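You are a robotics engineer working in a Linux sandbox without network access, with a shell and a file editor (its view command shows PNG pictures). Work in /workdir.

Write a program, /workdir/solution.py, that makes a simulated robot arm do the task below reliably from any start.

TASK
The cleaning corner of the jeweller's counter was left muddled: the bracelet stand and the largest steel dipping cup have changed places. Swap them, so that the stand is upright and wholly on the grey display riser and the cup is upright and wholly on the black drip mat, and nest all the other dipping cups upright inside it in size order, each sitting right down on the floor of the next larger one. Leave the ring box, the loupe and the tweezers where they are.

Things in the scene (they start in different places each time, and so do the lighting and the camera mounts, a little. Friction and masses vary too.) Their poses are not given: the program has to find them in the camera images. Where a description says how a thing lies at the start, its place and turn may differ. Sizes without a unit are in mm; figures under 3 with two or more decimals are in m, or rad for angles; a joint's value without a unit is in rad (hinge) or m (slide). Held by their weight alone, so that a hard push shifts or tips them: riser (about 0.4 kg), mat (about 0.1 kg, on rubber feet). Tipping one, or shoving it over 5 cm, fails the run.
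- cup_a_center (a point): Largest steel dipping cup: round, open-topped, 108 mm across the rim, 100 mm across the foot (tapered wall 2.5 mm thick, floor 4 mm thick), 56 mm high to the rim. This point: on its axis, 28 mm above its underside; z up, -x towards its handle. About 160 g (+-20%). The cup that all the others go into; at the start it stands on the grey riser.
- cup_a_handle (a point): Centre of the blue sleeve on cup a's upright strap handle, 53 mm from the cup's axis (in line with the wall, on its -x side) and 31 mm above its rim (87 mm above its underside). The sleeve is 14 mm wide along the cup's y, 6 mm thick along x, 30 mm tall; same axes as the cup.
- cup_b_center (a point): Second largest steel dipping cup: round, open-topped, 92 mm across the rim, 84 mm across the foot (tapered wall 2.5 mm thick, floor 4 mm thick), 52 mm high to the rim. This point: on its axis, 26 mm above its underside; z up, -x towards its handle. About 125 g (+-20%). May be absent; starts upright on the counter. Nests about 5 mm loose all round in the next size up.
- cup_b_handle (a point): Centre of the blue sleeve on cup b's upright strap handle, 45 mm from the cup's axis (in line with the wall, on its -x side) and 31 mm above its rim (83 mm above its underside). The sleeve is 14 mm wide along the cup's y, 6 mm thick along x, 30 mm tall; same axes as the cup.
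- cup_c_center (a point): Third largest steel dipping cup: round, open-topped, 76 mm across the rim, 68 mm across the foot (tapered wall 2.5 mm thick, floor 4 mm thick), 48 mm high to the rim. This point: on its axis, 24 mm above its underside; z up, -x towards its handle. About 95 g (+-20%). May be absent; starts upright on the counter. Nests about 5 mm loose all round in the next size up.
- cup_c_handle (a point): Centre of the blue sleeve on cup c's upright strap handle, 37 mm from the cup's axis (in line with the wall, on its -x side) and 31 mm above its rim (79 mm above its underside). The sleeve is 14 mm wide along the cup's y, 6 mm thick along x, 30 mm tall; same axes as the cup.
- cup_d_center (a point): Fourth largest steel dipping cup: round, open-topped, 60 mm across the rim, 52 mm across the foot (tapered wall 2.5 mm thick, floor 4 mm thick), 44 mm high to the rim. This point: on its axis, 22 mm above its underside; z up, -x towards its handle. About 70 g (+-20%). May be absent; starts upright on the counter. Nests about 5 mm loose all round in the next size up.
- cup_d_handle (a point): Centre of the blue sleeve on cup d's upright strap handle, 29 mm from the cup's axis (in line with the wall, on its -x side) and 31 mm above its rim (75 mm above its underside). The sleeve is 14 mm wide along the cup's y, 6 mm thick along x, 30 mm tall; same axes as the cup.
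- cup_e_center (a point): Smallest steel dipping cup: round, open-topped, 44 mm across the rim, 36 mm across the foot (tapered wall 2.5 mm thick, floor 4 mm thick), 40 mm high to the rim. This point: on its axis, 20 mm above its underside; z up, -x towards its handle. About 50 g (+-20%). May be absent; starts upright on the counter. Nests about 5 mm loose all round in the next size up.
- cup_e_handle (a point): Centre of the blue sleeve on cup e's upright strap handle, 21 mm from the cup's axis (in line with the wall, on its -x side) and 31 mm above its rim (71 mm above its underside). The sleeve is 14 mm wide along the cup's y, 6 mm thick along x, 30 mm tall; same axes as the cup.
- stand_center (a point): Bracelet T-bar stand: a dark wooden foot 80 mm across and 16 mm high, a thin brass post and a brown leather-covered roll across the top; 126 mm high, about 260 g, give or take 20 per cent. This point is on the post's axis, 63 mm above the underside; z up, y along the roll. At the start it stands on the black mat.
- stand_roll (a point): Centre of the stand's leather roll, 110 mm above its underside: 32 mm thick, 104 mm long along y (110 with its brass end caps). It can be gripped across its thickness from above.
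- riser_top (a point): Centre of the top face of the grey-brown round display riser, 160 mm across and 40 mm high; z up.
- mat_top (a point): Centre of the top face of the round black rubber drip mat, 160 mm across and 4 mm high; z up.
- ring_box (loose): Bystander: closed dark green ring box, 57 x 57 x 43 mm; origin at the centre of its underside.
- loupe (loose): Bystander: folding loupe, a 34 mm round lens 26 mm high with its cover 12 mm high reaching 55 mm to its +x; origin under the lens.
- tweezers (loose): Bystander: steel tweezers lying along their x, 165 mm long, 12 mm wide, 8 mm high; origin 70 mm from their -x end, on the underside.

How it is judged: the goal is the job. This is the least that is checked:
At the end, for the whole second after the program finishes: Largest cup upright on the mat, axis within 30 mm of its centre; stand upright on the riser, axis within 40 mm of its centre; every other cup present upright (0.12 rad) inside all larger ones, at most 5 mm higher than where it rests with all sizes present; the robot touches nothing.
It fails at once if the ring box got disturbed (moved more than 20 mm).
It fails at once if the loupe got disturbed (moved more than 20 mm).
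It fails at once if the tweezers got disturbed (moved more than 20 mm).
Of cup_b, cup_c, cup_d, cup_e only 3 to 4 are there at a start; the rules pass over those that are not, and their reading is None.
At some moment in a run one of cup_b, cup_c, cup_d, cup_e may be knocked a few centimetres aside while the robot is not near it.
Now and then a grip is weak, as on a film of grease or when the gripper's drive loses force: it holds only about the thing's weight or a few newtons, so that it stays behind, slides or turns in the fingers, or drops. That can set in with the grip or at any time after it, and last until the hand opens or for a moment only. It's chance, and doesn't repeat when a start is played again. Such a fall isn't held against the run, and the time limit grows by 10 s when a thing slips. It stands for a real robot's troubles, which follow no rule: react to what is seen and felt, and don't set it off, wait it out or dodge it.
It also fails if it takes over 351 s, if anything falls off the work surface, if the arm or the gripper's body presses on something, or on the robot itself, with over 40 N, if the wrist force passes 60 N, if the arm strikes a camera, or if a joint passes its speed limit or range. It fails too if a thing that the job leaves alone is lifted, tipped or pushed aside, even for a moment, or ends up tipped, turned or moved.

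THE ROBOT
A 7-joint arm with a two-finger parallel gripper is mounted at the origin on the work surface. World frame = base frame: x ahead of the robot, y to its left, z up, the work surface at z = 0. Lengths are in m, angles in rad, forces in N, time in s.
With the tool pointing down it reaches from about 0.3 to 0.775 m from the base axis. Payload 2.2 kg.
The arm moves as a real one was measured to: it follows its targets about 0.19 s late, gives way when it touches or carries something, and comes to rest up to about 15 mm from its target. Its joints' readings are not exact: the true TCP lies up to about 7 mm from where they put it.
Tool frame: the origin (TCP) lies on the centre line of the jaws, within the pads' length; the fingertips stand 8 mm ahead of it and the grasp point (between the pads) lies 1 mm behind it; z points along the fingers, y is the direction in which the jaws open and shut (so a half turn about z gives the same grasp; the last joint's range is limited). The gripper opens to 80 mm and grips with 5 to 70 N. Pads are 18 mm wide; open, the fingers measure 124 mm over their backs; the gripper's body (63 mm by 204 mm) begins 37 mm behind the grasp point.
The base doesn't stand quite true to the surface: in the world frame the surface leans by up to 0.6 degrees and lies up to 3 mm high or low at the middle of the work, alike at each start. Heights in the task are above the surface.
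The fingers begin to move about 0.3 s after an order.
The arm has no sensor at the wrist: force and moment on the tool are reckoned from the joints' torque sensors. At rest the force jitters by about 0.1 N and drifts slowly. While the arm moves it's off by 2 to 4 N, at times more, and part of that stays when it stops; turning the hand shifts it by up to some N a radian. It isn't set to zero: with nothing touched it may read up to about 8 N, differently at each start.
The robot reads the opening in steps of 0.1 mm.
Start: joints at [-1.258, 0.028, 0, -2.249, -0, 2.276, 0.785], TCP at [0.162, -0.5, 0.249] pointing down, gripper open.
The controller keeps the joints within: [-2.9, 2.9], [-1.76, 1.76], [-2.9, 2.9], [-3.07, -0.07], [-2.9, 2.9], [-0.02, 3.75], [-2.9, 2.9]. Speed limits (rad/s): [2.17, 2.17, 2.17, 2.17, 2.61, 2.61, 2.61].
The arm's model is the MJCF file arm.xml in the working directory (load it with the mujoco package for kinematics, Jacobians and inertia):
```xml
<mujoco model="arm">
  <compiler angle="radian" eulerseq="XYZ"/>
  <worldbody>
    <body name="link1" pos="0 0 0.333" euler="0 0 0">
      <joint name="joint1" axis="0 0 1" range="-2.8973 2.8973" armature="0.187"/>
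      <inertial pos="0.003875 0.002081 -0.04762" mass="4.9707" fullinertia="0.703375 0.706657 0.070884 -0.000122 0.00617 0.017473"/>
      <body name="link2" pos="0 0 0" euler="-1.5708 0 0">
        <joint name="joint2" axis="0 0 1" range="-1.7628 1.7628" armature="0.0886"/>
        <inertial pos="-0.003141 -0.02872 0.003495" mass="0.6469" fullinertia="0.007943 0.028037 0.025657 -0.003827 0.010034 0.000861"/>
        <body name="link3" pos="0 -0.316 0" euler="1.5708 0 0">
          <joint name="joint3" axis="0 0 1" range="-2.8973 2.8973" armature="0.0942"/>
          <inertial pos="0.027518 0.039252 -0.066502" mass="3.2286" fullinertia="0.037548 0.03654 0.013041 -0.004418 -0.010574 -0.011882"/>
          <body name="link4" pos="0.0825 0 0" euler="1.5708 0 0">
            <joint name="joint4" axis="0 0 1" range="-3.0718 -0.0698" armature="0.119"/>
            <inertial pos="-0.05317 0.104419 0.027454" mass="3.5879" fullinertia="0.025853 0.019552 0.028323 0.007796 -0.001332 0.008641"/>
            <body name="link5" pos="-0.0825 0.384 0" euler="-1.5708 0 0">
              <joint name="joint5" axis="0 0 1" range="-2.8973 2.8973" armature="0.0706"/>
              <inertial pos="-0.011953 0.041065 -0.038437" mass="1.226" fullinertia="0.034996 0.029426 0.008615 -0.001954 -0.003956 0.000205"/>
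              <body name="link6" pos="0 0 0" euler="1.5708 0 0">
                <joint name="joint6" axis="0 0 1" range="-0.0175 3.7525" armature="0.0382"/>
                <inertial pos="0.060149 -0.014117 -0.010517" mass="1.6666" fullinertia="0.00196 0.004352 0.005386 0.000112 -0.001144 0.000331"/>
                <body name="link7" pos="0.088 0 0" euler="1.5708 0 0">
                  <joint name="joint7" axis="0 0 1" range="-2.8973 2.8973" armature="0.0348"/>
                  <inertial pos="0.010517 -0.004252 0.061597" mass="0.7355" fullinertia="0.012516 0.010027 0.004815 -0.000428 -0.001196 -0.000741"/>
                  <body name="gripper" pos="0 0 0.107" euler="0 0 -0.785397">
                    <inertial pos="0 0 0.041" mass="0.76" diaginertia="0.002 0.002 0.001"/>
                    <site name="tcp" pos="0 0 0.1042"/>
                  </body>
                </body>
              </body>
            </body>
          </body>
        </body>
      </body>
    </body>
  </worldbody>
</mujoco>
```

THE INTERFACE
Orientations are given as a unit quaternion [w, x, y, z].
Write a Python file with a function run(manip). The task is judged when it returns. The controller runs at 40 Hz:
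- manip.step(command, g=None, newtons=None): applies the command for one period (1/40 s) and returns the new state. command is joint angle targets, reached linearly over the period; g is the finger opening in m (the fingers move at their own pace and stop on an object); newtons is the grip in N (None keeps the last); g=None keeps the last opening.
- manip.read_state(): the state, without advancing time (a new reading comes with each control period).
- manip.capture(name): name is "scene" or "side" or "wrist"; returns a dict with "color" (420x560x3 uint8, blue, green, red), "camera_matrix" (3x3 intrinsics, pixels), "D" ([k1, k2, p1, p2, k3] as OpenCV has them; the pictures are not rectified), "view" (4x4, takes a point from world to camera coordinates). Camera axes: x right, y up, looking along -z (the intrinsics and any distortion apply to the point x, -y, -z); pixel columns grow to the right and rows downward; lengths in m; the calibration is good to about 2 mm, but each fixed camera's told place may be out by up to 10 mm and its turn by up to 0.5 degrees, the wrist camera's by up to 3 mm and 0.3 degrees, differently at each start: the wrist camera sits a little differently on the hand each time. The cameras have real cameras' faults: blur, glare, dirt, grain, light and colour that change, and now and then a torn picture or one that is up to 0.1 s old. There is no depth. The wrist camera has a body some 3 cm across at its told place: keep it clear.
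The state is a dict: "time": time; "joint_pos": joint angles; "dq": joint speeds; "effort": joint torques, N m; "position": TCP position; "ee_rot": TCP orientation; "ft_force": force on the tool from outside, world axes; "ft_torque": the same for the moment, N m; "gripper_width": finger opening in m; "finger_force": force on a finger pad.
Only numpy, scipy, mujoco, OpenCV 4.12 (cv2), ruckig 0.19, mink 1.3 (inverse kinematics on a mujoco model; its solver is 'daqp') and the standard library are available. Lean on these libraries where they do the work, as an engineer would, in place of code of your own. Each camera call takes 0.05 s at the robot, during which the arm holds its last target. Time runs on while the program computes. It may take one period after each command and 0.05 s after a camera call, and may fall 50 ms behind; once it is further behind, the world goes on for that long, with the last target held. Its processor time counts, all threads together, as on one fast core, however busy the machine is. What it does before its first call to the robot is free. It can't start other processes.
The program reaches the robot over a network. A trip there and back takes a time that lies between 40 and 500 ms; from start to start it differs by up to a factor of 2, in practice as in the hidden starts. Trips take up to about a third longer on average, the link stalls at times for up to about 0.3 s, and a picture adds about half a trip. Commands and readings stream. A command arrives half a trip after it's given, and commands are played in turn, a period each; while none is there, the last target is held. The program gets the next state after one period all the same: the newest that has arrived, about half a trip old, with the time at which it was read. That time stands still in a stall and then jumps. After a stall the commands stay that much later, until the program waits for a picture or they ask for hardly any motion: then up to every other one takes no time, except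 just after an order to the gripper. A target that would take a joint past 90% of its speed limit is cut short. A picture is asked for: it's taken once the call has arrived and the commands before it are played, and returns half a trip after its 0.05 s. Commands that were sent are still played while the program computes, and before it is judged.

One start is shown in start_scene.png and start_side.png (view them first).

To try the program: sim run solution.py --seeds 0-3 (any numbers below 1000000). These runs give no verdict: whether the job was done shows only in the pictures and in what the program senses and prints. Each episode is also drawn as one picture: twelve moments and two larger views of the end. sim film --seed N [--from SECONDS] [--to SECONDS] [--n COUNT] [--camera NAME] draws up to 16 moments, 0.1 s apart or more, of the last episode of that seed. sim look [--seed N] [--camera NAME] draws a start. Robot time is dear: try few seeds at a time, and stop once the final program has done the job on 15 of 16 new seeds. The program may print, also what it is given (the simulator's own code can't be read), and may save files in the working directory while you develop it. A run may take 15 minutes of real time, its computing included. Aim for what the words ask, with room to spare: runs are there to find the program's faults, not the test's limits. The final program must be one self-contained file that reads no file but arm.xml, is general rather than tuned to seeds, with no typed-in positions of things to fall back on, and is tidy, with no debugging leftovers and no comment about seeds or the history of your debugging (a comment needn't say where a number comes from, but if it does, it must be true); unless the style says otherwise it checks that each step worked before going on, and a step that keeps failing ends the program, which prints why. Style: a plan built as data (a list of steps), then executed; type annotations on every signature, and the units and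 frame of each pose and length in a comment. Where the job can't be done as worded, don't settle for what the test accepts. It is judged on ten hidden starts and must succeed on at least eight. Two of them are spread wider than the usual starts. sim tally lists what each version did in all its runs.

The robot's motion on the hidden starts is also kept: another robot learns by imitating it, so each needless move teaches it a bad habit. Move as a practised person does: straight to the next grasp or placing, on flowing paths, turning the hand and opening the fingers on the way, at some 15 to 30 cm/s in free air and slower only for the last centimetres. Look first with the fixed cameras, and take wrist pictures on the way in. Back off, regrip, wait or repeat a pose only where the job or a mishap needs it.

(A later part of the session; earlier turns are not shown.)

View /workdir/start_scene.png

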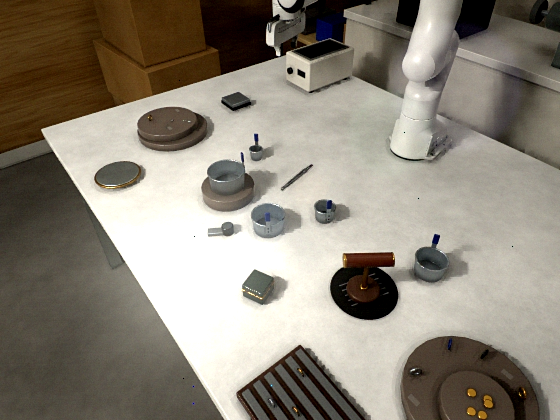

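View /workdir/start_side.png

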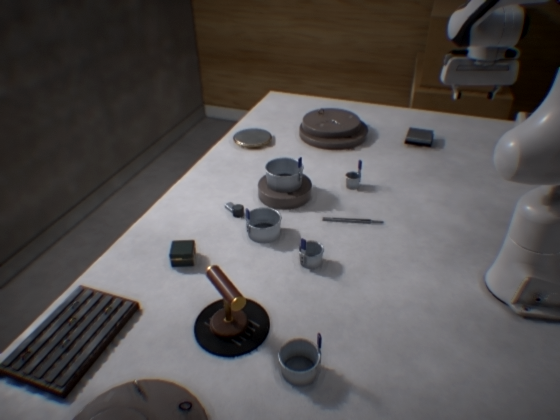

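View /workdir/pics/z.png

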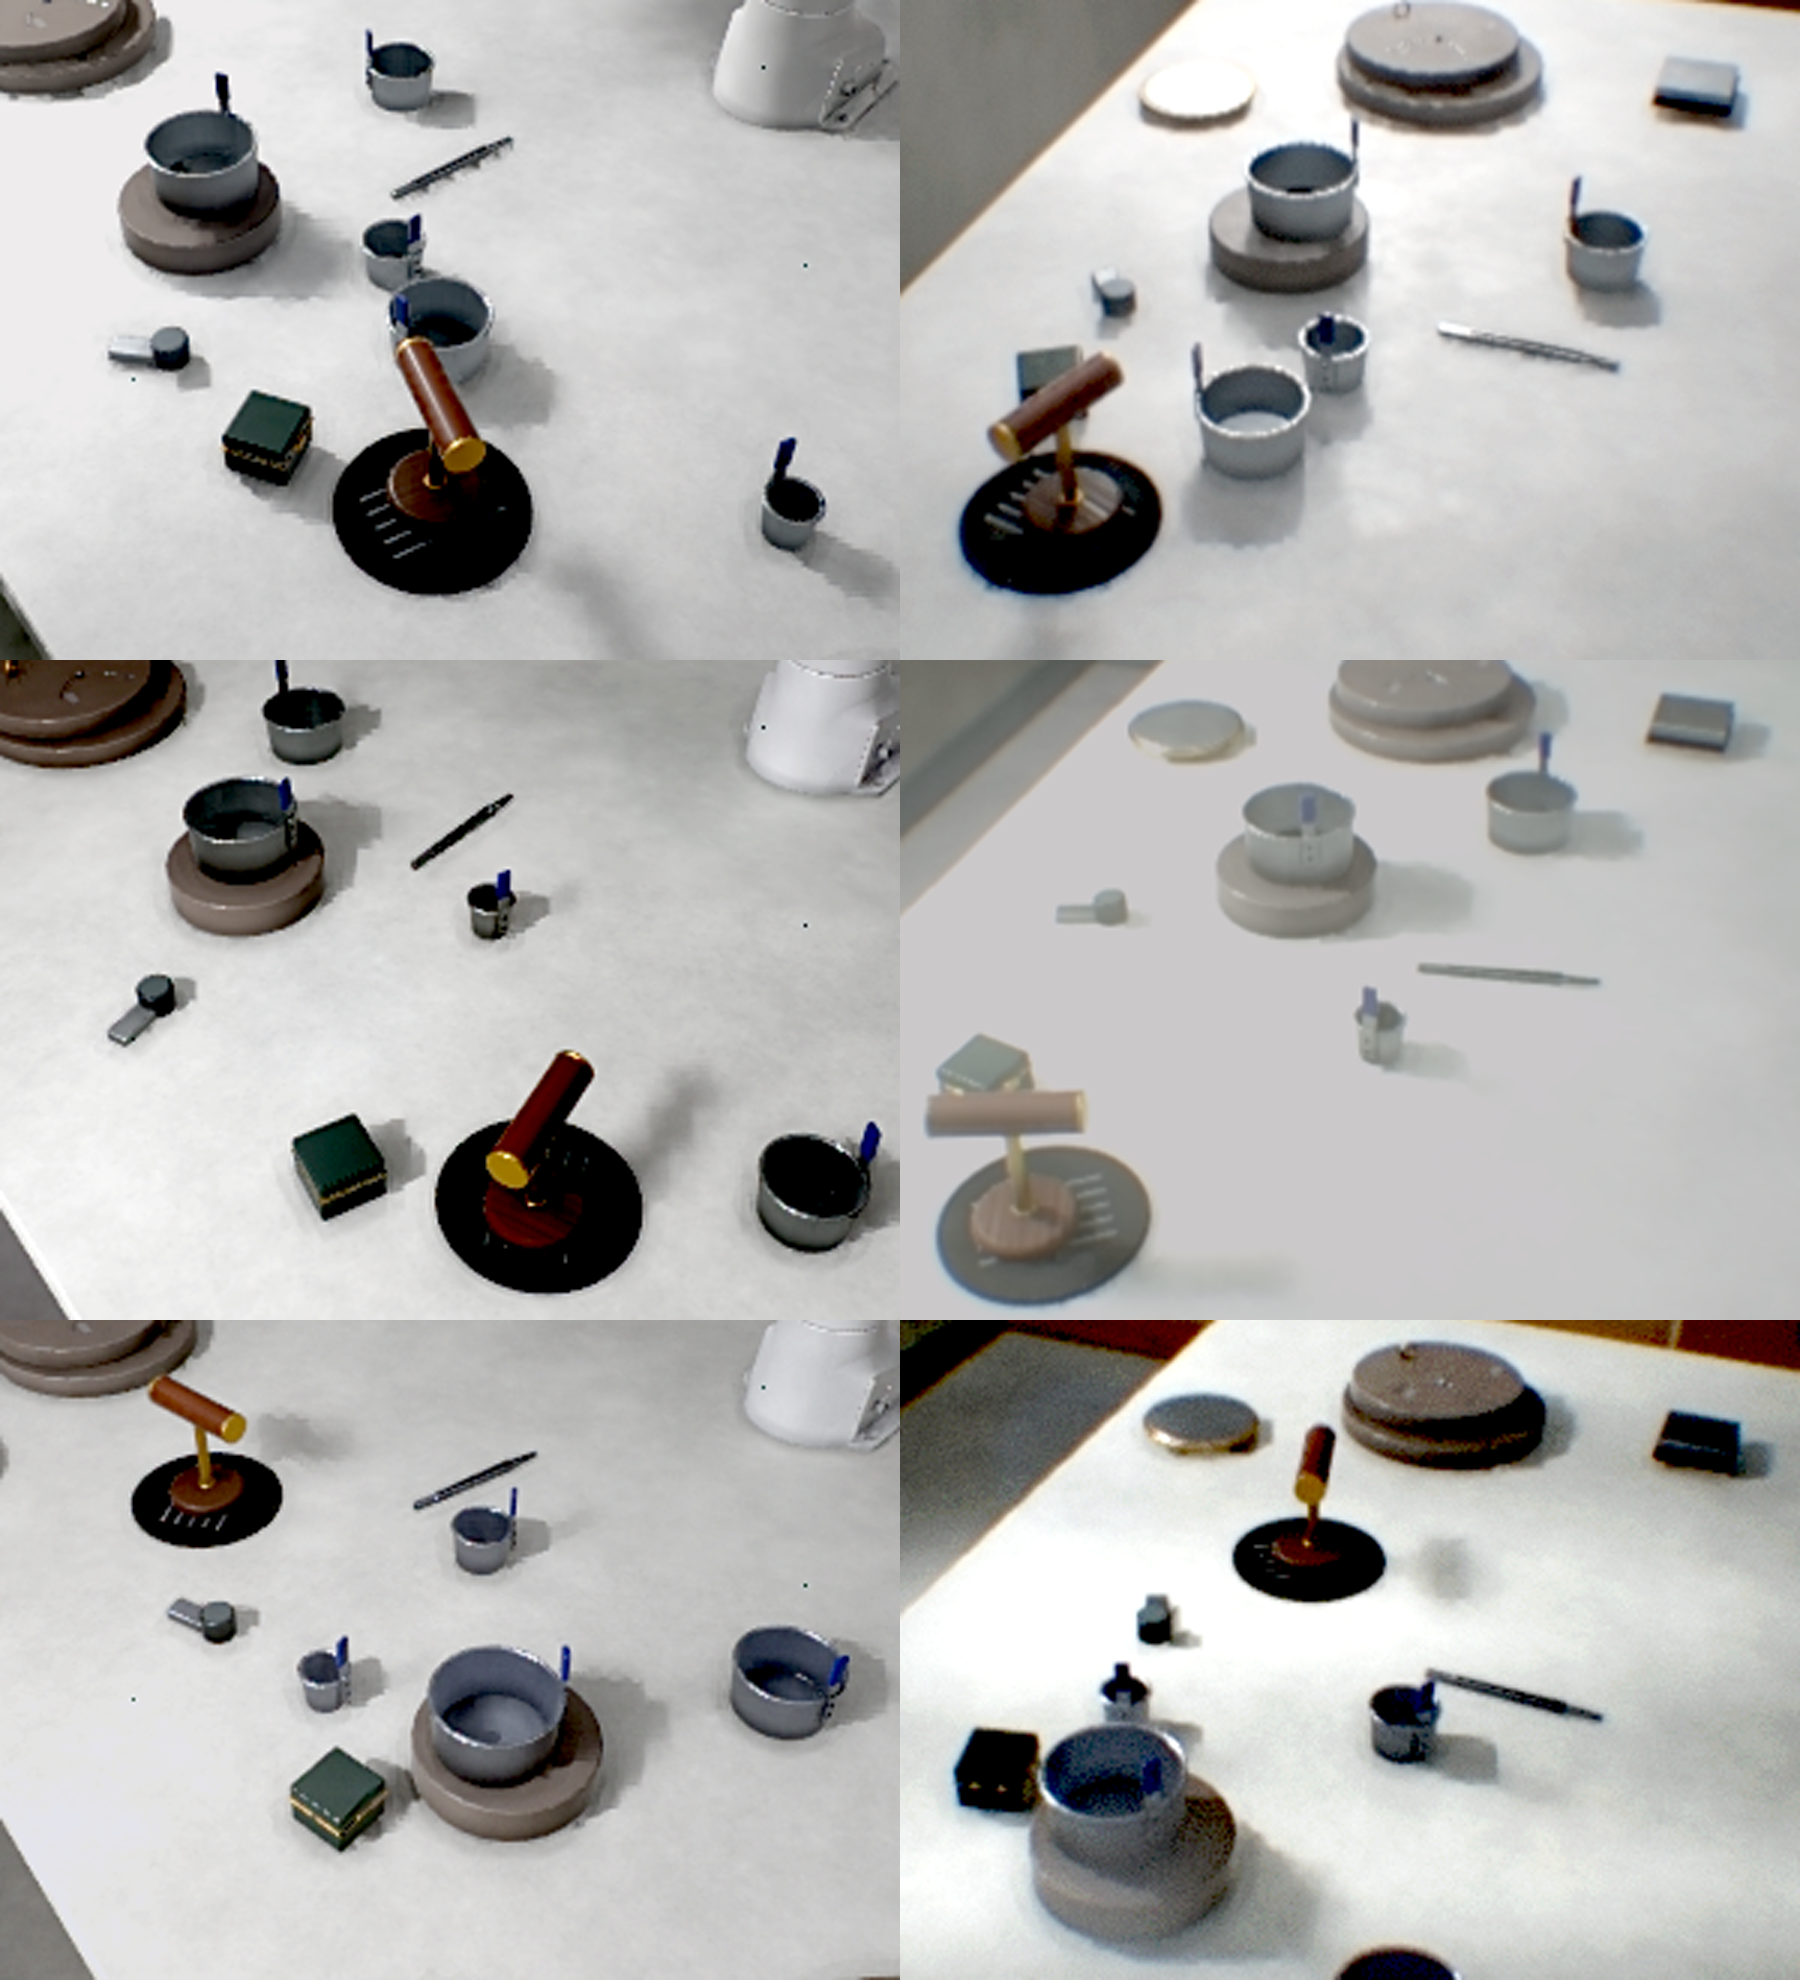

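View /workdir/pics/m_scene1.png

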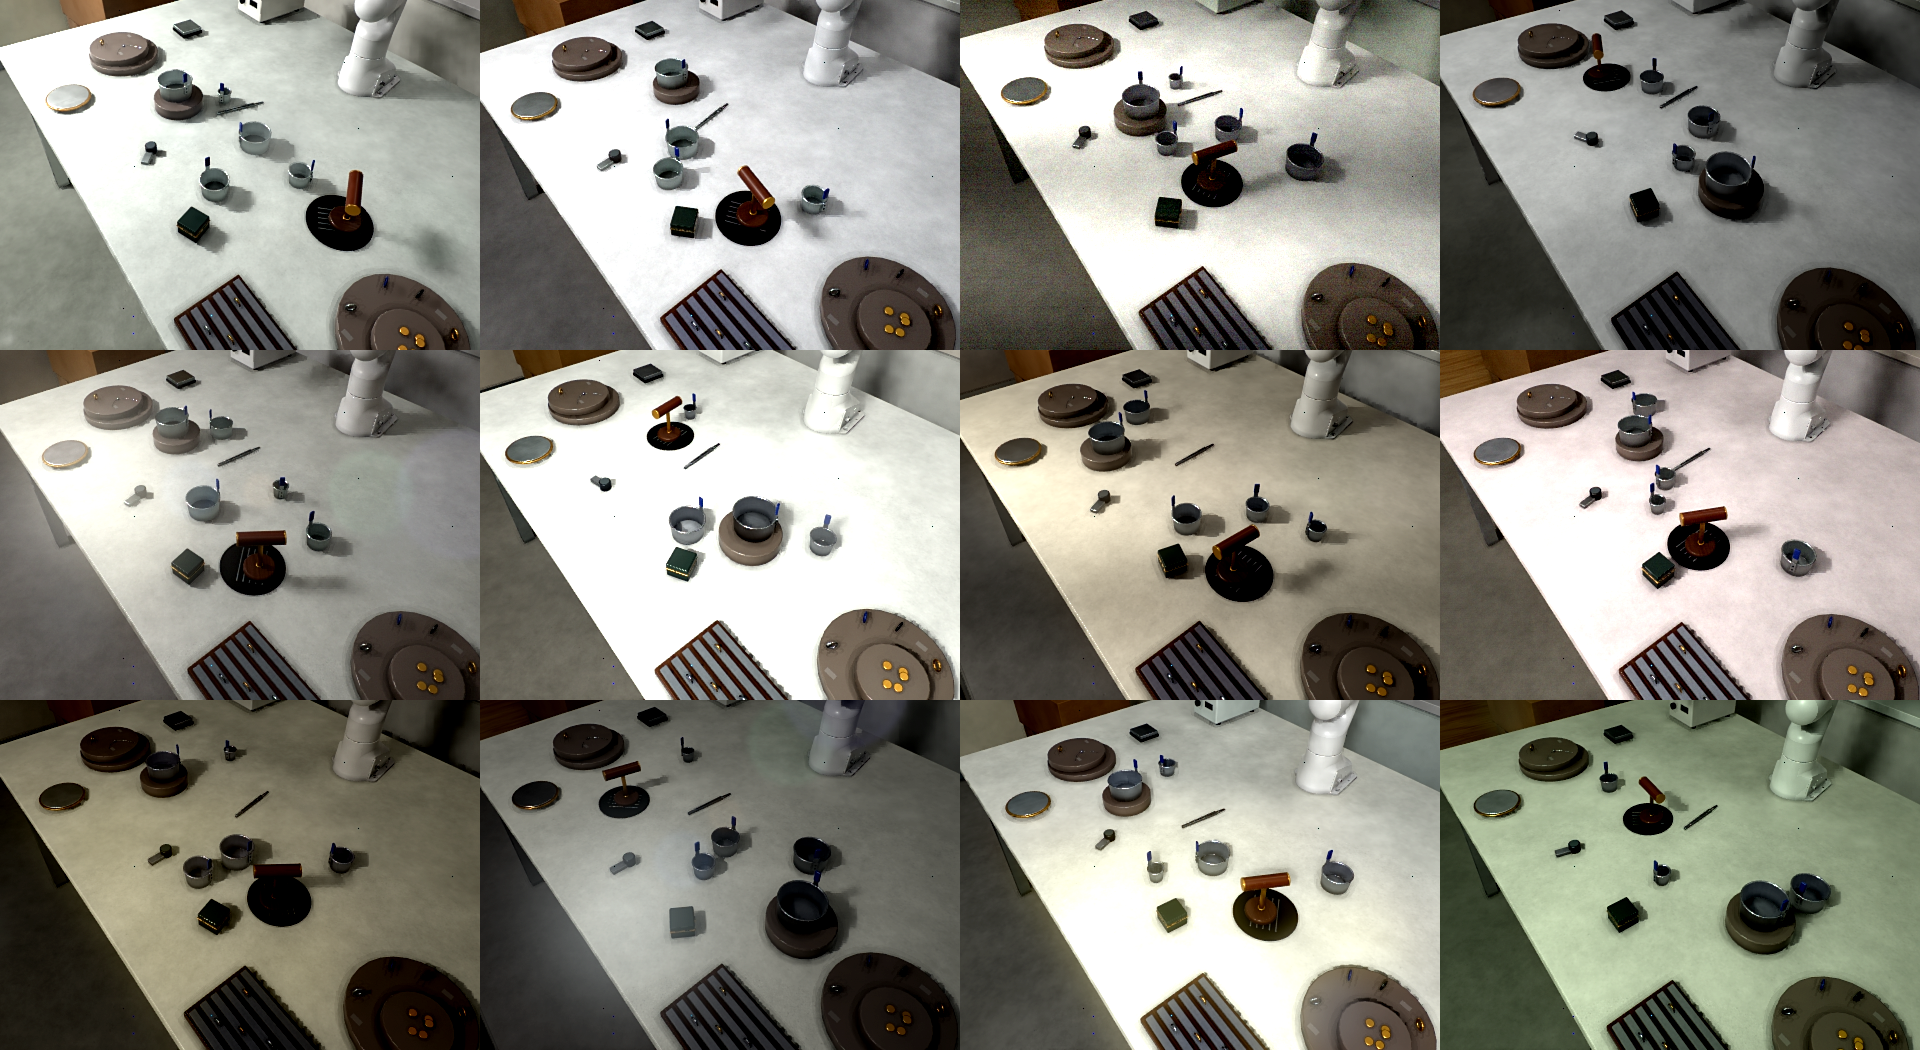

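```bash
cd /workdir; mkdir -p src; cat > src/a_head.py <<'E'
"""Swap the bracelet stand and the largest dipping cup, and nest the other cups in that cup.

Lengths are in m, angles in rad, forces in N and times in s. A Pose is a 4x4 matrix from a
thing's own frame to the world (robot base) frame unless its comment names another frame.
A thing's own frame lies on its axis at its underside, z up.
"""
from __future__ import annotations

import itertools
from collections import deque
from collections.abc import Callable, Iterable, Sequence
from dataclasses import dataclass, field
from typing import Any

import cv2
import mink
import mujoco
import numpy as np
import ruckig
from scipy.optimize import least_squares
from scipy.spatial.transform import Rotation

Array = np.ndarray
Pose = np.ndarray

cv2.setNumThreads(1)


class StepFailed(Exception):
    """A step's check did not pass; the message says why."""


# ---------------------------------------------------------------- things

@dataclass(frozen=True)
class Shape:
    """A thing's sizes, m, in its own frame."""
    name: str
    foot: float          # radius at the underside
    rim: float           # radius at the top of the round body
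    height: float        # of the round body
    top: float           # height over all
    grip: tuple[float, float, float] = (0.0, 0.0, 0.0)   # centre of the part that is gripped
    thickness: float = 0.0                               # of that part, along x

    @property
    def is_cup(self) -> bool:
        return self.name.startswith("cup")


def cup_shape(letter: str, rim: float, height: float) -> Shape:
    """A dipping cup from its rim's radius and height, m."""
    return Shape(f"cup {letter}", rim - 0.004, rim, height, height + 0.046,
                 (0.001 - rim, 0.0, height + 0.031), 0.006)


CUPS = tuple(cup_shape(letter, 0.054 - 0.008 * i, 0.056 - 0.004 * i) for i, letter in enumerate("abcde"))
STAND = Shape("stand", 0.040, 0.040, 0.016, 0.126, (0.0, 0.0, 0.110), 0.032)
RISER = Shape("riser", 0.080, 0.080, 0.040, 0.040)
MAT = Shape("mat", 0.080, 0.080, 0.004, 0.004)
CUP_WALL, CUP_FLOOR = 0.0025, 0.004          # thicknesses, m
SLEEVE = np.array([0.003, 0.007, 0.015])     # half sizes of a handle's sleeve, m, cup's axes
ROLL_RADIUS, ROLL_HALF = 0.016, 0.055        # the stand's roll, m
REACH = (0.30, 0.775)                        # of the TCP from the base axis, tool pointing down, m


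# ---------------------------------------------------------------- geometry

def wrap(angle: Any) -> Any:
    return (angle + np.pi) % (2 * np.pi) - np.pi


def upright(position: Any, yaw: Any = 0.0) -> Pose:
    """Upright poses from positions (..., 3) and turns about z (...)."""
    position, yaw = np.asarray(position, float), np.asarray(yaw, float)
    pose = np.tile(np.eye(4), np.broadcast_shapes(position.shape[:-1], yaw.shape) + (1, 1))
    pose[..., 0, 0] = pose[..., 1, 1] = np.cos(yaw)
    pose[..., 1, 0] = np.sin(yaw)
    pose[..., 0, 1] = -np.sin(yaw)
    pose[..., :3, 3] = position
    return pose


def yaw_of(pose: Pose) -> float:
    return float(np.arctan2(pose[1, 0], pose[0, 0]))


def tilt_of(pose: Pose) -> float:
    return float(np.arccos(np.clip(pose[2, 2], -1, 1)))


def apply(pose: Pose, points: Any) -> Array:
    """Points (..., 3) of the pose's own frame in its parent frame."""
    return np.asarray(points) @ pose[:3, :3].T + pose[:3, 3]


def nudged(pose: Pose, twists: Array, pivot: Any = (0.0, 0.0, 0.0)) -> Pose:
    """The pose shifted and turned by each of the twists (M, 6: shift, rotation vector; parent
    axes). It turns about the pivot, a point in its own frame."""
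    poses = np.tile(np.eye(4), (len(twists), 1, 1))
    poses[:, :3, :3] = Rotation.from_rotvec(twists[:, 3:]).as_matrix() @ pose[:3, :3]
    poses[:, :3, 3] = apply(pose, pivot) + twists[:, :3] - poses[:, :3, :3] @ np.asarray(pivot)
    return poses


def lattice(spans: Sequence[float], steps: Sequence[float]) -> Array:
    """Twists (M, 6) on a grid that reaches out to +-span on each axis."""
    axes = [np.arange(-round(span / step), round(span / step) + 1) * step if span else np.zeros(1)
            for span, step in zip(spans, steps)]
    return np.stack(np.meshgrid(*axes, indexing="ij"), -1).reshape(-1, len(axes))
E
cat > src/b_vision.py <<'E'


# ---------------------------------------------------------------- outlines

@dataclass
class Stroke:
    """A line that a camera sees on a thing, for each of M viewpoints."""
    points: Array            # (M, K, 3), m, thing's frame; runs anticlockwise round the thing as seen
    weight: Any = 1.0        # how much it counts: a number, (M, 1) or (M, K - 1)
    outer: Any = 0.0         # 1 where the lighter counter is expected beyond it; shaped like weight


Outline = Callable[[Array], list[Stroke]]   # from viewpoints (M, 3), m, thing's frame


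def arc(radius: Any, z: Any, start: Array, sweep: Any, count: int) -> Array:
    angle = start[:, None] + np.reshape(sweep, (-1, 1)) * np.linspace(0, 1, count, dtype=np.float32)
    radius, z = np.reshape(radius, (-1, 1)), np.reshape(z, (-1, 1))
    return np.stack([radius * np.cos(angle), radius * np.sin(angle), z + 0 * angle], -1)


def line(start: Array, end: Array, count: int) -> Array:
    return start[:, None] + (end - start)[:, None] * np.linspace(0, 1, count, dtype=np.float32)[:, None]


def drum(eye: Array, r0: float, z0: float, r1: float, z1: float, count: int) -> list[Stroke]:
    """Outline of a tapered drum about z: the nearer end's back and front, both sides, and the
    farther end's visible arc."""
    bearing = np.arctan2(eye[:, 1], eye[:, 0])
    sight = (r0 + (r1 - r0) * (eye[:, 2] - z0) / (z1 - z0)) / (np.hypot(eye[:, 0], eye[:, 1]) + 1e-9)
    above = eye[:, 2] > (z0 + z1) / 2
    half = np.arccos(np.clip(sight, -1, 1)) * np.where(above, 1, -1)
    turn = np.where(above, 2 * np.pi, -2 * np.pi)
    near, far = (np.where(above, r1, r0), np.where(above, z1, z0)), (np.where(above, r0, r1), np.where(above, z0, z1))
    back = arc(*near, bearing + half, turn - 2 * half, count)
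    front = arc(*near, bearing - half, 2 * half, count)
    base = arc(*far, bearing - half, 2 * half, count)
    sides_seen = (np.abs(sight) < 1)[:, None]
    return [Stroke(back, 1.0, 1.0), Stroke(front), Stroke(base, 1.0, 1.0),
            Stroke(line(back[:, -1], base[:, 0], count // 3 + 1), sides_seen, 1.0),
            Stroke(line(base[:, -1], back[:, 0], count // 3 + 1), sides_seen, 1.0)]


def block(eye: Array, centre: Any, half: Array, count: int) -> list[Stroke]:
    """Silhouette of a box with the given half sizes."""
    eye = eye - centre
    strokes = []
    for along in range(3):
        i, j = (along + 1) % 3, (along + 2) % 3
        for si, sj in itertools.product((-1, 1), repeat=2):
            sees_i, sees_j = si * eye[:, i] > half[i], sj * eye[:, j] > half[j]
            if (sees_i != sees_j).any():
                middle, run = np.array(centre, np.float32), np.zeros((len(eye), 3), np.float32)
                middle[[i, j]] += si * half[i], sj * half[j]
                run[:, along] = half[along] * si * sj * np.where(sees_i, 1, -1)
                strokes.append(Stroke(line(middle - run, middle + run, count), (sees_i != sees_j)[:, None]))
    return strokes


def body_outline(shape: Shape, count: int = 12) -> Outline:
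    return lambda eye: drum(eye, shape.foot, 0.0, shape.rim, shape.height, count)


def sleeve_outline(shape: Shape, count: int = 5) -> Outline:
    return lambda eye: block(eye, shape.grip, SLEEVE, count)


def roll_outline(count: int = 12) -> Outline:
    def outline(eye: Array) -> list[Stroke]:
        axes = np.array([[0, 0, 1], [1, 0, 0], [0, 1, 0]], np.float32)   # rows: the roll's axes
        strokes = drum((eye - STAND.grip) @ axes.T, ROLL_RADIUS, -ROLL_HALF, ROLL_RADIUS, ROLL_HALF, count)
        return [Stroke(s.points @ axes + STAND.grip, s.weight * (i != 1)) for i, s in enumerate(strokes)]
    return outline


def joined(*outlines: Outline) -> Outline:
    return lambda eye: [stroke for outline in outlines for stroke in outline(eye)]


# ---------------------------------------------------------------- pictures

class Picture:
    """A camera's picture, prepared for matching outlines."""

    def __init__(self, shot: dict[str, Any], blur: float) -> None:
        self.view = np.array(shot["view"], float)   # world to camera
        self.matrix, self.distortion = np.array(shot["camera_matrix"]), np.ravel(shot["D"])
        colour = shot["color"].astype(np.float32) + 2
        white = np.percentile(colour[::6, ::6].reshape(-1, 3), 70, axis=0).astype(np.float32)
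        self.colour = cv2.GaussianBlur(np.sqrt(colour / white), (0, 0), blur)
        self.grey = cv2.transform(self.colour, np.full((1, 3), 1 / 3))
        gx, gy = (cv2.Sobel(self.grey, cv2.CV_32F, *order, scale=1 / 8) for order in ((1, 0), (0, 1)))
        self.slope = cv2.magnitude(gx, gy)
        self.noise = float(np.median(self.slope[::4, ::4]))
        scale = cv2.dilate(self.slope, np.ones((5, 5), np.uint8)) + 2 * self.noise + 0.006
        self.edges = cv2.merge([gx / scale, gy / scale])   # contrast-free gradient, at most 1 long

    def eye(self) -> Array:
        """The camera's place, m, world."""
        return np.linalg.inv(self.view)[:3, 3]

    def pixels(self, seen: Array) -> Array:
        """Pixels (..., 2) of points (..., 3) in the camera's frame."""
        depth = np.maximum(-seen[..., 2], 0.01)
        x, y = seen[..., 0] / depth, -seen[..., 1] / depth
        r2 = np.minimum(x * x + y * y, 1.0)
        k1, k2, p1, p2, k3 = map(float, self.distortion)
        radial = 1 + r2 * (k1 + r2 * (k2 + r2 * k3))
        if p1 or p2:
            x, y, radial = (x * radial + 2 * p1 * x * y + p2 * (r2 + 2 * x * x),
                            y * radial + 2 * p2 * x * y + p1 * (r2 + 2 * y * y), 1.0)
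        (fx, _, cx), (_, fy, cy), _ = self.matrix.tolist()
        return np.stack([fx * x * radial + cx, fy * y * radial + cy], -1).astype(np.float32)

    def project(self, points: Any) -> Array:
        """Pixels of world points."""
        return self.pixels(apply(self.view, points))

    def inside(self, pixels: Array) -> Array:
        rows, columns = self.grey.shape
        u, v = pixels[..., 0], pixels[..., 1]
        return (u > 1) & (u < columns - 2) & (v > 1) & (v < rows - 2)

    def segments(self, outline: Outline, poses: Pose) -> tuple[Array, Array, Array, Array]:
        """The outline's pieces as seen at each of M poses: middles and outward normals (M, N, 2),
        pixels; weights and 'outer' flags (M, N)."""
        to_camera = (self.view @ poses).astype(np.float32)
        turn, shift = to_camera[:, :3, :3], to_camera[:, None, :3, 3]
        strokes = outline(-(shift @ turn)[:, 0])
        points = np.concatenate([s.points for s in strokes], 1, dtype=np.float32)
        pixels = self.pixels(points @ turn.transpose(0, 2, 1) + shift)
        weight, outer = np.zeros((2,) + pixels.shape[:2], np.float32)
        first = 0
        for stroke in strokes:
            last = first + stroke.points.shape[1] - 1
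            weight[:, first:last], outer[:, first:last] = stroke.weight, stroke.outer
            first = last + 1
        run = pixels[:, 1:] - pixels[:, :-1]
        length = np.hypot(run[..., 0], run[..., 1]) + 1e-6
        normal = np.stack([-run[..., 1] / length, run[..., 0] / length], -1)
        return pixels[:, :-1] + run / 2, normal, weight[:, :-1] * length, outer[:, :-1]

    def match(self, outline: Outline, poses: Pose) -> Array:
        """For each pose, how well the outline lies on the picture's edges: about 0 by chance, at most 1."""
        middle, normal, weight, outer = self.segments(outline, poses)
        edge = cv2.remap(self.edges, middle, None, cv2.INTER_LINEAR)
        across = edge[..., 0] * normal[..., 0] + edge[..., 1] * normal[..., 1]
        along = edge[..., 0] * normal[..., 1] - edge[..., 1] * normal[..., 0]
        fit = np.maximum(across, -across * (1 - 0.6 * outer)) - np.abs(along)
        shown = weight * self.inside(middle)
        return (fit * shown).sum(1) / np.maximum(shown.sum(1), 0.7 * weight.sum(1) + 1e-6)

    def blueness(self, shape: Shape, poses: Pose) -> Array:
        """For each pose of a cup, how blue the picture is where its sleeve would be, 0 to 1."""
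        spots = np.array(shape.grip) + np.outer(np.linspace(-0.011, 0.011, 5), (0, 0, 1))
        pixels = self.project(spots @ poses[:, :3, :3].transpose(0, 2, 1) + poses[:, None, :3, 3])
        blue, green, red = cv2.split(cv2.remap(self.colour, pixels, None, cv2.INTER_LINEAR))
        return np.clip((blue - np.maximum(green, red)) / (blue + 0.15) / 0.3, 0, 1).mean(1)


Score = Callable[[Pose], Array]   # from poses (M, 4, 4) to their merits (M,)


def climb(score: Score, pose: Pose, steps: Sequence[float], rounds: int = 3,
          pivot: Any = (0.0, 0.0, 0.0)) -> tuple[Pose, float]:
    """The best pose nearby and its score, by ever finer grids of twists (a zero step locks an axis)."""
    steps = np.array(steps, float)
    reach = 2 if np.count_nonzero(steps) <= 3 else 1
    for _ in range(rounds):
        poses = nudged(pose, lattice(reach * steps, steps), pivot)
        merits = score(poses)
        pose, steps = poses[merits.argmax()], steps / (reach + 0.5)
    return pose, float(merits.max())


def peaks(poses: Pose, merits: Array, apart: float, count: int) -> list[Pose]:
    """The best poses that lie at least `apart` m from one another."""
    merits, found = merits.copy(), []
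    while len(found) < count and merits.max() > -1:
        found.append(poses[merits.argmax()])
        merits[np.linalg.norm(poses[:, :3, 3] - found[-1][:3, 3], axis=1) < apart] = -1
    return found
E
cat > dev/t1.py <<'E'
import pickle,time,sys
exec(open('src/a_head.py').read()+open('src/b_vision.py').read())
def draw(img,pic,outline,pose,col,k=1):
    m,n,w,o=pic.segments(outline,pose[None])
    for p,nn,ww,oo in zip(m[0],n[0],w[0],o[0]):
        if ww>0:
            t=np.array([nn[1],-nn[0]])*ww/2
            f=lambda q:tuple((((q+.5)*k-.5)*16).astype(int))
            cv2.line(img,f(p-t),f(p+t),col,1,cv2.LINE_AA,4)
            if oo: cv2.line(img,f(p),f(p+nn*2),col,1,cv2.LINE_AA,4)
g=lattice((0.8,0.8,0),(0.005,0.005,1)); r=np.hypot(g[:,0],g[:,1]); g=g[(r>0.25)&(r<0.82)&(g[:,0]>0.1)]
for s in range(24):
    d=pickle.load(open(f'data/f{s}.pkl','rb'))
    for n in('scene','side'):
        t=time.process_time();pic=Picture(d[n][0],0.9)
        img=cv2.resize(np.clip(pic.colour*200,0,255).astype(np.uint8),None,fx=2,fy=2)
        txt=''
        for sh in (MAT,RISER)+CUPS:
            z=0.04 if sh is CUPS[0] else 0
            px=pic.project(g+[0,0,z+sh.height/2]); ok=pic.inside(px)
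            P=upright(g[ok]+[0,0,z]); o=body_outline(sh,9)
            m=np.concatenate([pic.match(o,P[i:i+4000]) for i in range(0,len(P),4000)])
            R=[climb(lambda p:pic.match(body_outline(sh),p),p,(.002,.002,0,0,0,0),2) for p in peaks(P,m,.03,3)]
            R.sort(key=lambda r:-r[1])
            txt+=f' {sh.name[-1]}({R[0][0][0,3]*1e3:.0f},{R[0][0][1,3]*1e3:.0f}) {R[0][1]:.2f}/{R[1][1]:.2f}'
            draw(img,pic,body_outline(sh),R[0][0],(0,0,255),2)
        print(s,n[:4],txt,'%.1f'%(time.process_time()-t))
        if s==1: cv2.imwrite(f'pics/t_{n}.png',img)
E
OMP_NUM_THREADS=1 OPENBLAS_NUM_THREADS=1 python3 dev/t1.py
```

View /workdir/pics/t_scene.png

```text
0 scen  t(587,-193) 0.81/0.40 r(607,-156) 0.45/0.40 a(584,179) 0.40/0.31 b(674,46) 0.45/0.32 c(473,436) 0.44/0.27 d(489,8) 0.44/0.26 e(495,4) 0.27/0.26 3.0
0 side  t(591,-174) 0.74/0.39 r(581,195) 0.45/0.31 a(569,254) 0.31/0.26 b(678,61) 0.37/0.31 c(488,444) 0.35/0.35 d(498,24) 0.44/0.36 e(507,20) 0.26/0.22 2.1
1 scen  t(685,210) 0.75/0.48 r(649,-203) 0.50/0.35 a(637,-210) 0.37/0.31 b(572,82) 0.30/0.28 c(352,-261) 0.54/0.33 d(541,-29) 0.43/0.35 e(479,392) 0.57/0.33 2.5
1 side  t(678,209) 0.79/0.47 r(638,-207) 0.46/0.33 a(623,-204) 0.54/0.31 b(564,82) 0.52/0.36 c(339,-266) 0.41/0.33 d(341,-272) 0.37/0.35 e(476,394) 0.40/0.31 1.9
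2 scen  t(667,-222) 0.81/0.44 r(503,196) 0.43/0.39 a(509,197) 0.44/0.32 b(409,-294) 0.53/0.34 c(403,-289) 0.28/0.26 d(573,2) 0.51/0.32 e(334,292) 0.51/0.24 2.4
2 side  t(673,-232) 0.79/0.39 r(517,192) 0.46/0.36 a(523,189) 0.35/0.26 b(411,-303) 0.54/0.28 c(801,161) 0.35/0.28 d(583,-7) 0.49/0.29 e(345,288) 0.39/0.27 2.1
3 scen  t(574,342) 0.77/0.51 r(638,-224) 0.52/0.41 a(630,-228) 0.45/0.27 b(464,191) 0.50/0.27 c(429,-195) 0.51/0.35 d(611,175) 0.51/0.35 e(611,-37) 0.50/0.35 2.4
3 side  t(578,340) 0.65/0.41 r(639,-234) 0.46/0.38 a(631,-243) 0.41/0.32 b(468,184) 0.48/0.26 c(425,-206) 0.51/0.28 d(615,167) 0.47/0.28 e(614,-46) 0.53/0.25 2.2
4 scen  t(493,-231) 0.81/0.43 r(518,-190) 0.50/0.48 a(603,278) 0.46/0.27 b(589,265) 0.29/0.27 c(365,-350) 0.40/0.34 d(429,52) 0.57/0.28 e(621,-75) 0.54/0.34 2.5
4 side  t(501,-211) 0.80/0.42 r(488,-162) 0.43/0.29 a(612,288) 0.30/0.23 b(504,-172) 0.27/0.26 c(376,-326) 0.57/0.29 d(442,66) 0.50/0.35 e(626,-59) 0.49/0.25 2.1
5 scen  t(587,346) 0.69/0.42 r(619,-312) 0.48/0.45 a(633,-315) 0.34/0.33 b(404,-399) 0.58/0.23 c(433,240) 0.39/0.32 d(678,162) 0.52/0.28 e(789,-84) 0.29/0.23 2.3
5 side  t(591,356) 0.79/0.47 r(616,-290) 0.36/0.35 a(629,-285) 0.25/0.25 b(404,-370) 0.42/0.29 c(436,256) 0.39/0.34 d(679,177) 0.36/0.30 e(688,172) 0.29/0.24 2.2
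6 scen  t(635,-260) 0.81/0.51 r(614,353) 0.56/0.44 a(607,346) 0.39/0.34 b(522,-3) 0.49/0.39 c(466,-216) 0.63/0.43 d(669,186) 0.50/0.29 e(455,282) 0.36/0.26 2.1
6 side  t(624,-262) 0.79/0.34 r(618,356) 0.48/0.46 a(610,350) 0.36/0.29 b(518,-1) 0.48/0.31 c(455,-216) 0.52/0.31 d(793,161) 0.31/0.31 e(461,290) 0.26/0.23 2.1
7 scen  t(636,268) 0.73/0.48 r(608,-204) 0.55/0.44 a(606,-204) 0.42/0.28 b(416,-380) 0.62/0.36 c(482,398) 0.59/0.33 d(751,156) 0.28/0.27 e(456,0) 0.55/0.23 2.4
7 side  t(652,269) 0.81/0.47 r(623,-200) 0.41/0.38 a(621,-204) 0.41/0.32 b(433,-379) 0.56/0.30 c(499,398) 0.49/0.36 d(287,-631) 0.28/0.27 e(474,1) 0.43/0.27 2.2
8 scen  t(548,-308) 0.83/0.46 r(489,282) 0.47/0.45 a(498,277) 0.43/0.34 b(721,-4) 0.46/0.30 c(336,357) 0.40/0.26 d(488,-69) 0.42/0.35 e(742,-16) 0.27/0.26 2.3
8 side  t(535,-321) 0.81/0.40 r(482,274) 0.45/0.43 a(485,270) 0.37/0.28 b(714,-17) 0.43/0.29 c(331,346) 0.28/0.28 d(479,-81) 0.43/0.29 e(487,-84) 0.26/0.21 1.6
9 scen  t(671,152) 0.83/0.44 r(634,-202) 0.48/0.38 a(632,-204) 0.41/0.26 b(537,174) 0.30/0.27 c(525,165) 0.36/0.24 d(581,-38) 0.36/0.32 e(416,386) 0.43/0.34 2.2
9 side  t(671,168) 0.72/0.41 r(632,-183) 0.36/0.29 a(629,-181) 0.33/0.27 b(633,184) 0.24/0.23 c(524,177) 0.30/0.23 d(583,-22) 0.32/0.26 e(420,398) 0.38/0.26 2.1
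10 scen  t(643,-250) 0.82/0.42 r(613,208) 0.45/0.43 a(629,208) 0.45/0.29 b(372,299) 0.55/0.32 c(767,186) 0.39/0.30 d(465,-8) 0.56/0.25 e(696,56) 0.46/0.29 2.1
10 side  t(638,-240) 0.77/0.40 r(618,-190) 0.37/0.36 a(625,219) 0.29/0.23 b(373,300) 0.44/0.30 c(303,-597) 0.31/0.25 d(463,-3) 0.52/0.32 e(473,-4) 0.31/0.27 1.7
11 scen  t(476,-226) 0.84/0.46 r(502,-186) 0.51/0.48 a(459,348) 0.41/0.30 b(507,187) 0.50/0.34 c(406,-353) 0.37/0.28 d(515,-37) 0.51/0.37 e(648,-43) 0.44/0.27 2.3
11 side  t(491,-223) 0.73/0.33 r(479,-171) 0.41/0.37 a(476,352) 0.36/0.24 b(528,189) 0.33/0.31 c(419,-349) 0.38/0.31 d(531,-37) 0.43/0.27 e(666,-41) 0.39/0.24 1.5
12 scen  t(492,364) 0.78/0.43 r(579,-251) 0.48/0.38 a(578,-268) 0.36/0.29 b(495,32) 0.42/0.27 c(689,111) 0.42/0.28 d(483,213) 0.38/0.28 e(373,311) 0.24/0.23 2.4
12 side  t(495,365) 0.66/0.46 r(586,-257) 0.43/0.38 a(585,-266) 0.30/0.26 b(498,36) 0.40/0.26 c(694,117) 0.40/0.27 d(487,213) 0.38/0.35 e(498,208) 0.32/0.28 2.0
13 scen  t(629,274) 0.74/0.45 r(451,-257) 0.49/0.36 a(459,-268) 0.40/0.32 b(609,-19) 0.43/0.29 c(708,51) 0.47/0.25 d(479,354) 0.33/0.31 e(567,41) 0.23/0.22 1.9
13 side  t(633,270) 0.70/0.55 r(452,-266) 0.49/0.40 a(461,-272) 0.34/0.28 b(614,-25) 0.46/0.33 c(707,54) 0.38/0.29 d(486,347) 0.42/0.40 e(744,235) 0.28/0.27 2.0
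14 scen  t(612,173) 0.72/0.36 r(632,-142) 0.37/0.36 a(629,-139) 0.39/0.26 b(386,275) 0.49/0.24 c(464,62) 0.40/0.27 d(640,7) 0.36/0.32 e(451,-218) 0.51/0.29 1.8
14 side  t(617,164) 0.75/0.40 r(636,-156) 0.41/0.34 a(634,-155) 0.34/0.29 b(391,265) 0.41/0.29 c(468,50) 0.47/0.29 d(771,191) 0.38/0.36 e(451,-233) 0.39/0.32 2.1
15 scen  t(533,-346) 0.78/0.45 r(555,-301) 0.41/0.41 a(553,247) 0.37/0.33 b(437,33) 0.52/0.29 c(446,-213) 0.50/0.40 d(572,109) 0.43/0.31 e(416,7) 0.30/0.29 2.1
15 side  t(527,-353) 0.55/0.45 r(537,250) 0.40/0.27 a(545,248) 0.48/0.22 b(432,36) 0.40/0.29 c(727,185) 0.44/0.34 d(740,179) 0.32/0.28 e(708,-89) 0.26/0.21 2.0
16 scen  t(685,243) 0.75/0.41 r(548,-299) 0.39/0.34 a(600,-246) 0.28/0.27 b(667,17) 0.45/0.28 c(409,-236) 0.38/0.26 d(511,289) 0.42/0.24 e(462,105) 0.37/0.29 1.8
16 side  t(687,221) 0.69/0.47 r(542,-336) 0.47/0.37 a(508,-252) 0.25/0.24 b(667,-5) 0.44/0.30 c(403,-265) 0.33/0.32 d(510,270) 0.43/0.27 e(461,80) 0.29/0.27 2.1
17 scen  t(476,-272) 0.82/0.51 r(577,222) 0.54/0.44 a(566,219) 0.46/0.35 b(684,100) 0.53/0.36 c(447,353) 0.32/0.29 d(454,347) 0.56/0.30 e(356,-321) 0.59/0.25 1.9
17 side  t(466,-284) 0.79/0.38 r(573,214) 0.46/0.46 a(561,212) 0.32/0.31 b(682,90) 0.44/0.30 c(306,-643) 0.27/0.26 d(452,340) 0.44/0.32 e(342,-336) 0.54/0.26 1.9
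18 scen  t(626,301) 0.72/0.39 r(647,-278) 0.39/0.34 a(640,-274) 0.39/0.36 b(454,-402) 0.57/0.27 c(634,110) 0.47/0.38 d(463,198) 0.43/0.32 e(399,339) 0.46/0.29 2.1
18 side  t(622,305) 0.71/0.41 r(644,-275) 0.35/0.31 a(632,-272) 0.35/0.30 b(443,-401) 0.35/0.23 c(628,118) 0.33/0.30 d(458,199) 0.38/0.28 e(394,342) 0.36/0.27 2.2
19 scen  t(597,198) 0.69/0.47 r(474,-237) 0.47/0.32 a(535,-181) 0.37/0.34 b(334,-407) 0.41/0.30 c(449,385) 0.49/0.37 d(523,-37) 0.44/0.25 e(606,35) 0.50/0.25 2.6
19 side  t(615,202) 0.74/0.47 r(489,-227) 0.47/0.34 a(504,-231) 0.40/0.26 b(348,-398) 0.51/0.30 c(743,226) 0.37/0.37 d(540,-32) 0.48/0.33 e(623,39) 0.43/0.24 1.9
20 scen  t(592,245) 0.74/0.51 r(556,-352) 0.51/0.44 a(553,-347) 0.31/0.30 b(587,71) 0.39/0.29 c(710,62) 0.47/0.38 d(386,264) 0.48/0.29 e(289,-331) 0.42/0.28 3.1
20 side  t(604,246) 0.76/0.49 r(571,-350) 0.48/0.38 a(563,-262) 0.28/0.27 b(602,72) 0.40/0.26 c(726,64) 0.39/0.32 d(402,264) 0.36/0.35 e(301,-334) 0.46/0.27 2.6
21 scen  t(656,-284) 0.82/0.42 r(674,-244) 0.47/0.44 a(572,367) 0.49/0.32 b(399,257) 0.54/0.31 c(541,74) 0.51/0.30 d(642,104) 0.43/0.29 e(359,-340) 0.57/0.25 2.3
21 side  t(641,-269) 0.75/0.32 r(569,381) 0.40/0.35 a(565,375) 0.40/0.24 b(397,263) 0.43/0.29 c(533,83) 0.46/0.31 d(634,115) 0.48/0.32 e(347,-325) 0.49/0.26 2.0
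22 scen  t(541,307) 0.77/0.52 r(579,-300) 0.51/0.40 a(583,-292) 0.40/0.35 b(539,100) 0.55/0.33 c(326,347) 0.61/0.34 d(373,-362) 0.55/0.33 e(693,45) 0.53/0.36 1.9
22 side  t(550,299) 0.78/0.47 r(586,-305) 0.44/0.36 a(584,-291) 0.29/0.26 b(548,93) 0.47/0.32 c(339,338) 0.35/0.35 d(377,-367) 0.49/0.30 e(701,40) 0.46/0.27 2.5
23 scen  t(503,-140) 0.84/0.45 r(529,-104) 0.45/0.40 a(518,344) 0.48/0.29 b(358,362) 0.38/0.32 c(783,158) 0.31/0.28 d(517,-354) 0.57/0.27 e(623,95) 0.44/0.32 2.5
23 side  t(508,-145) 0.78/0.38 r(523,339) 0.43/0.35 a(520,341) 0.44/0.24 b(369,356) 0.34/0.30 c(767,157) 0.37/0.27 d(521,-359) 0.36/0.36 e(629,92) 0.45/0.26 2.5
```

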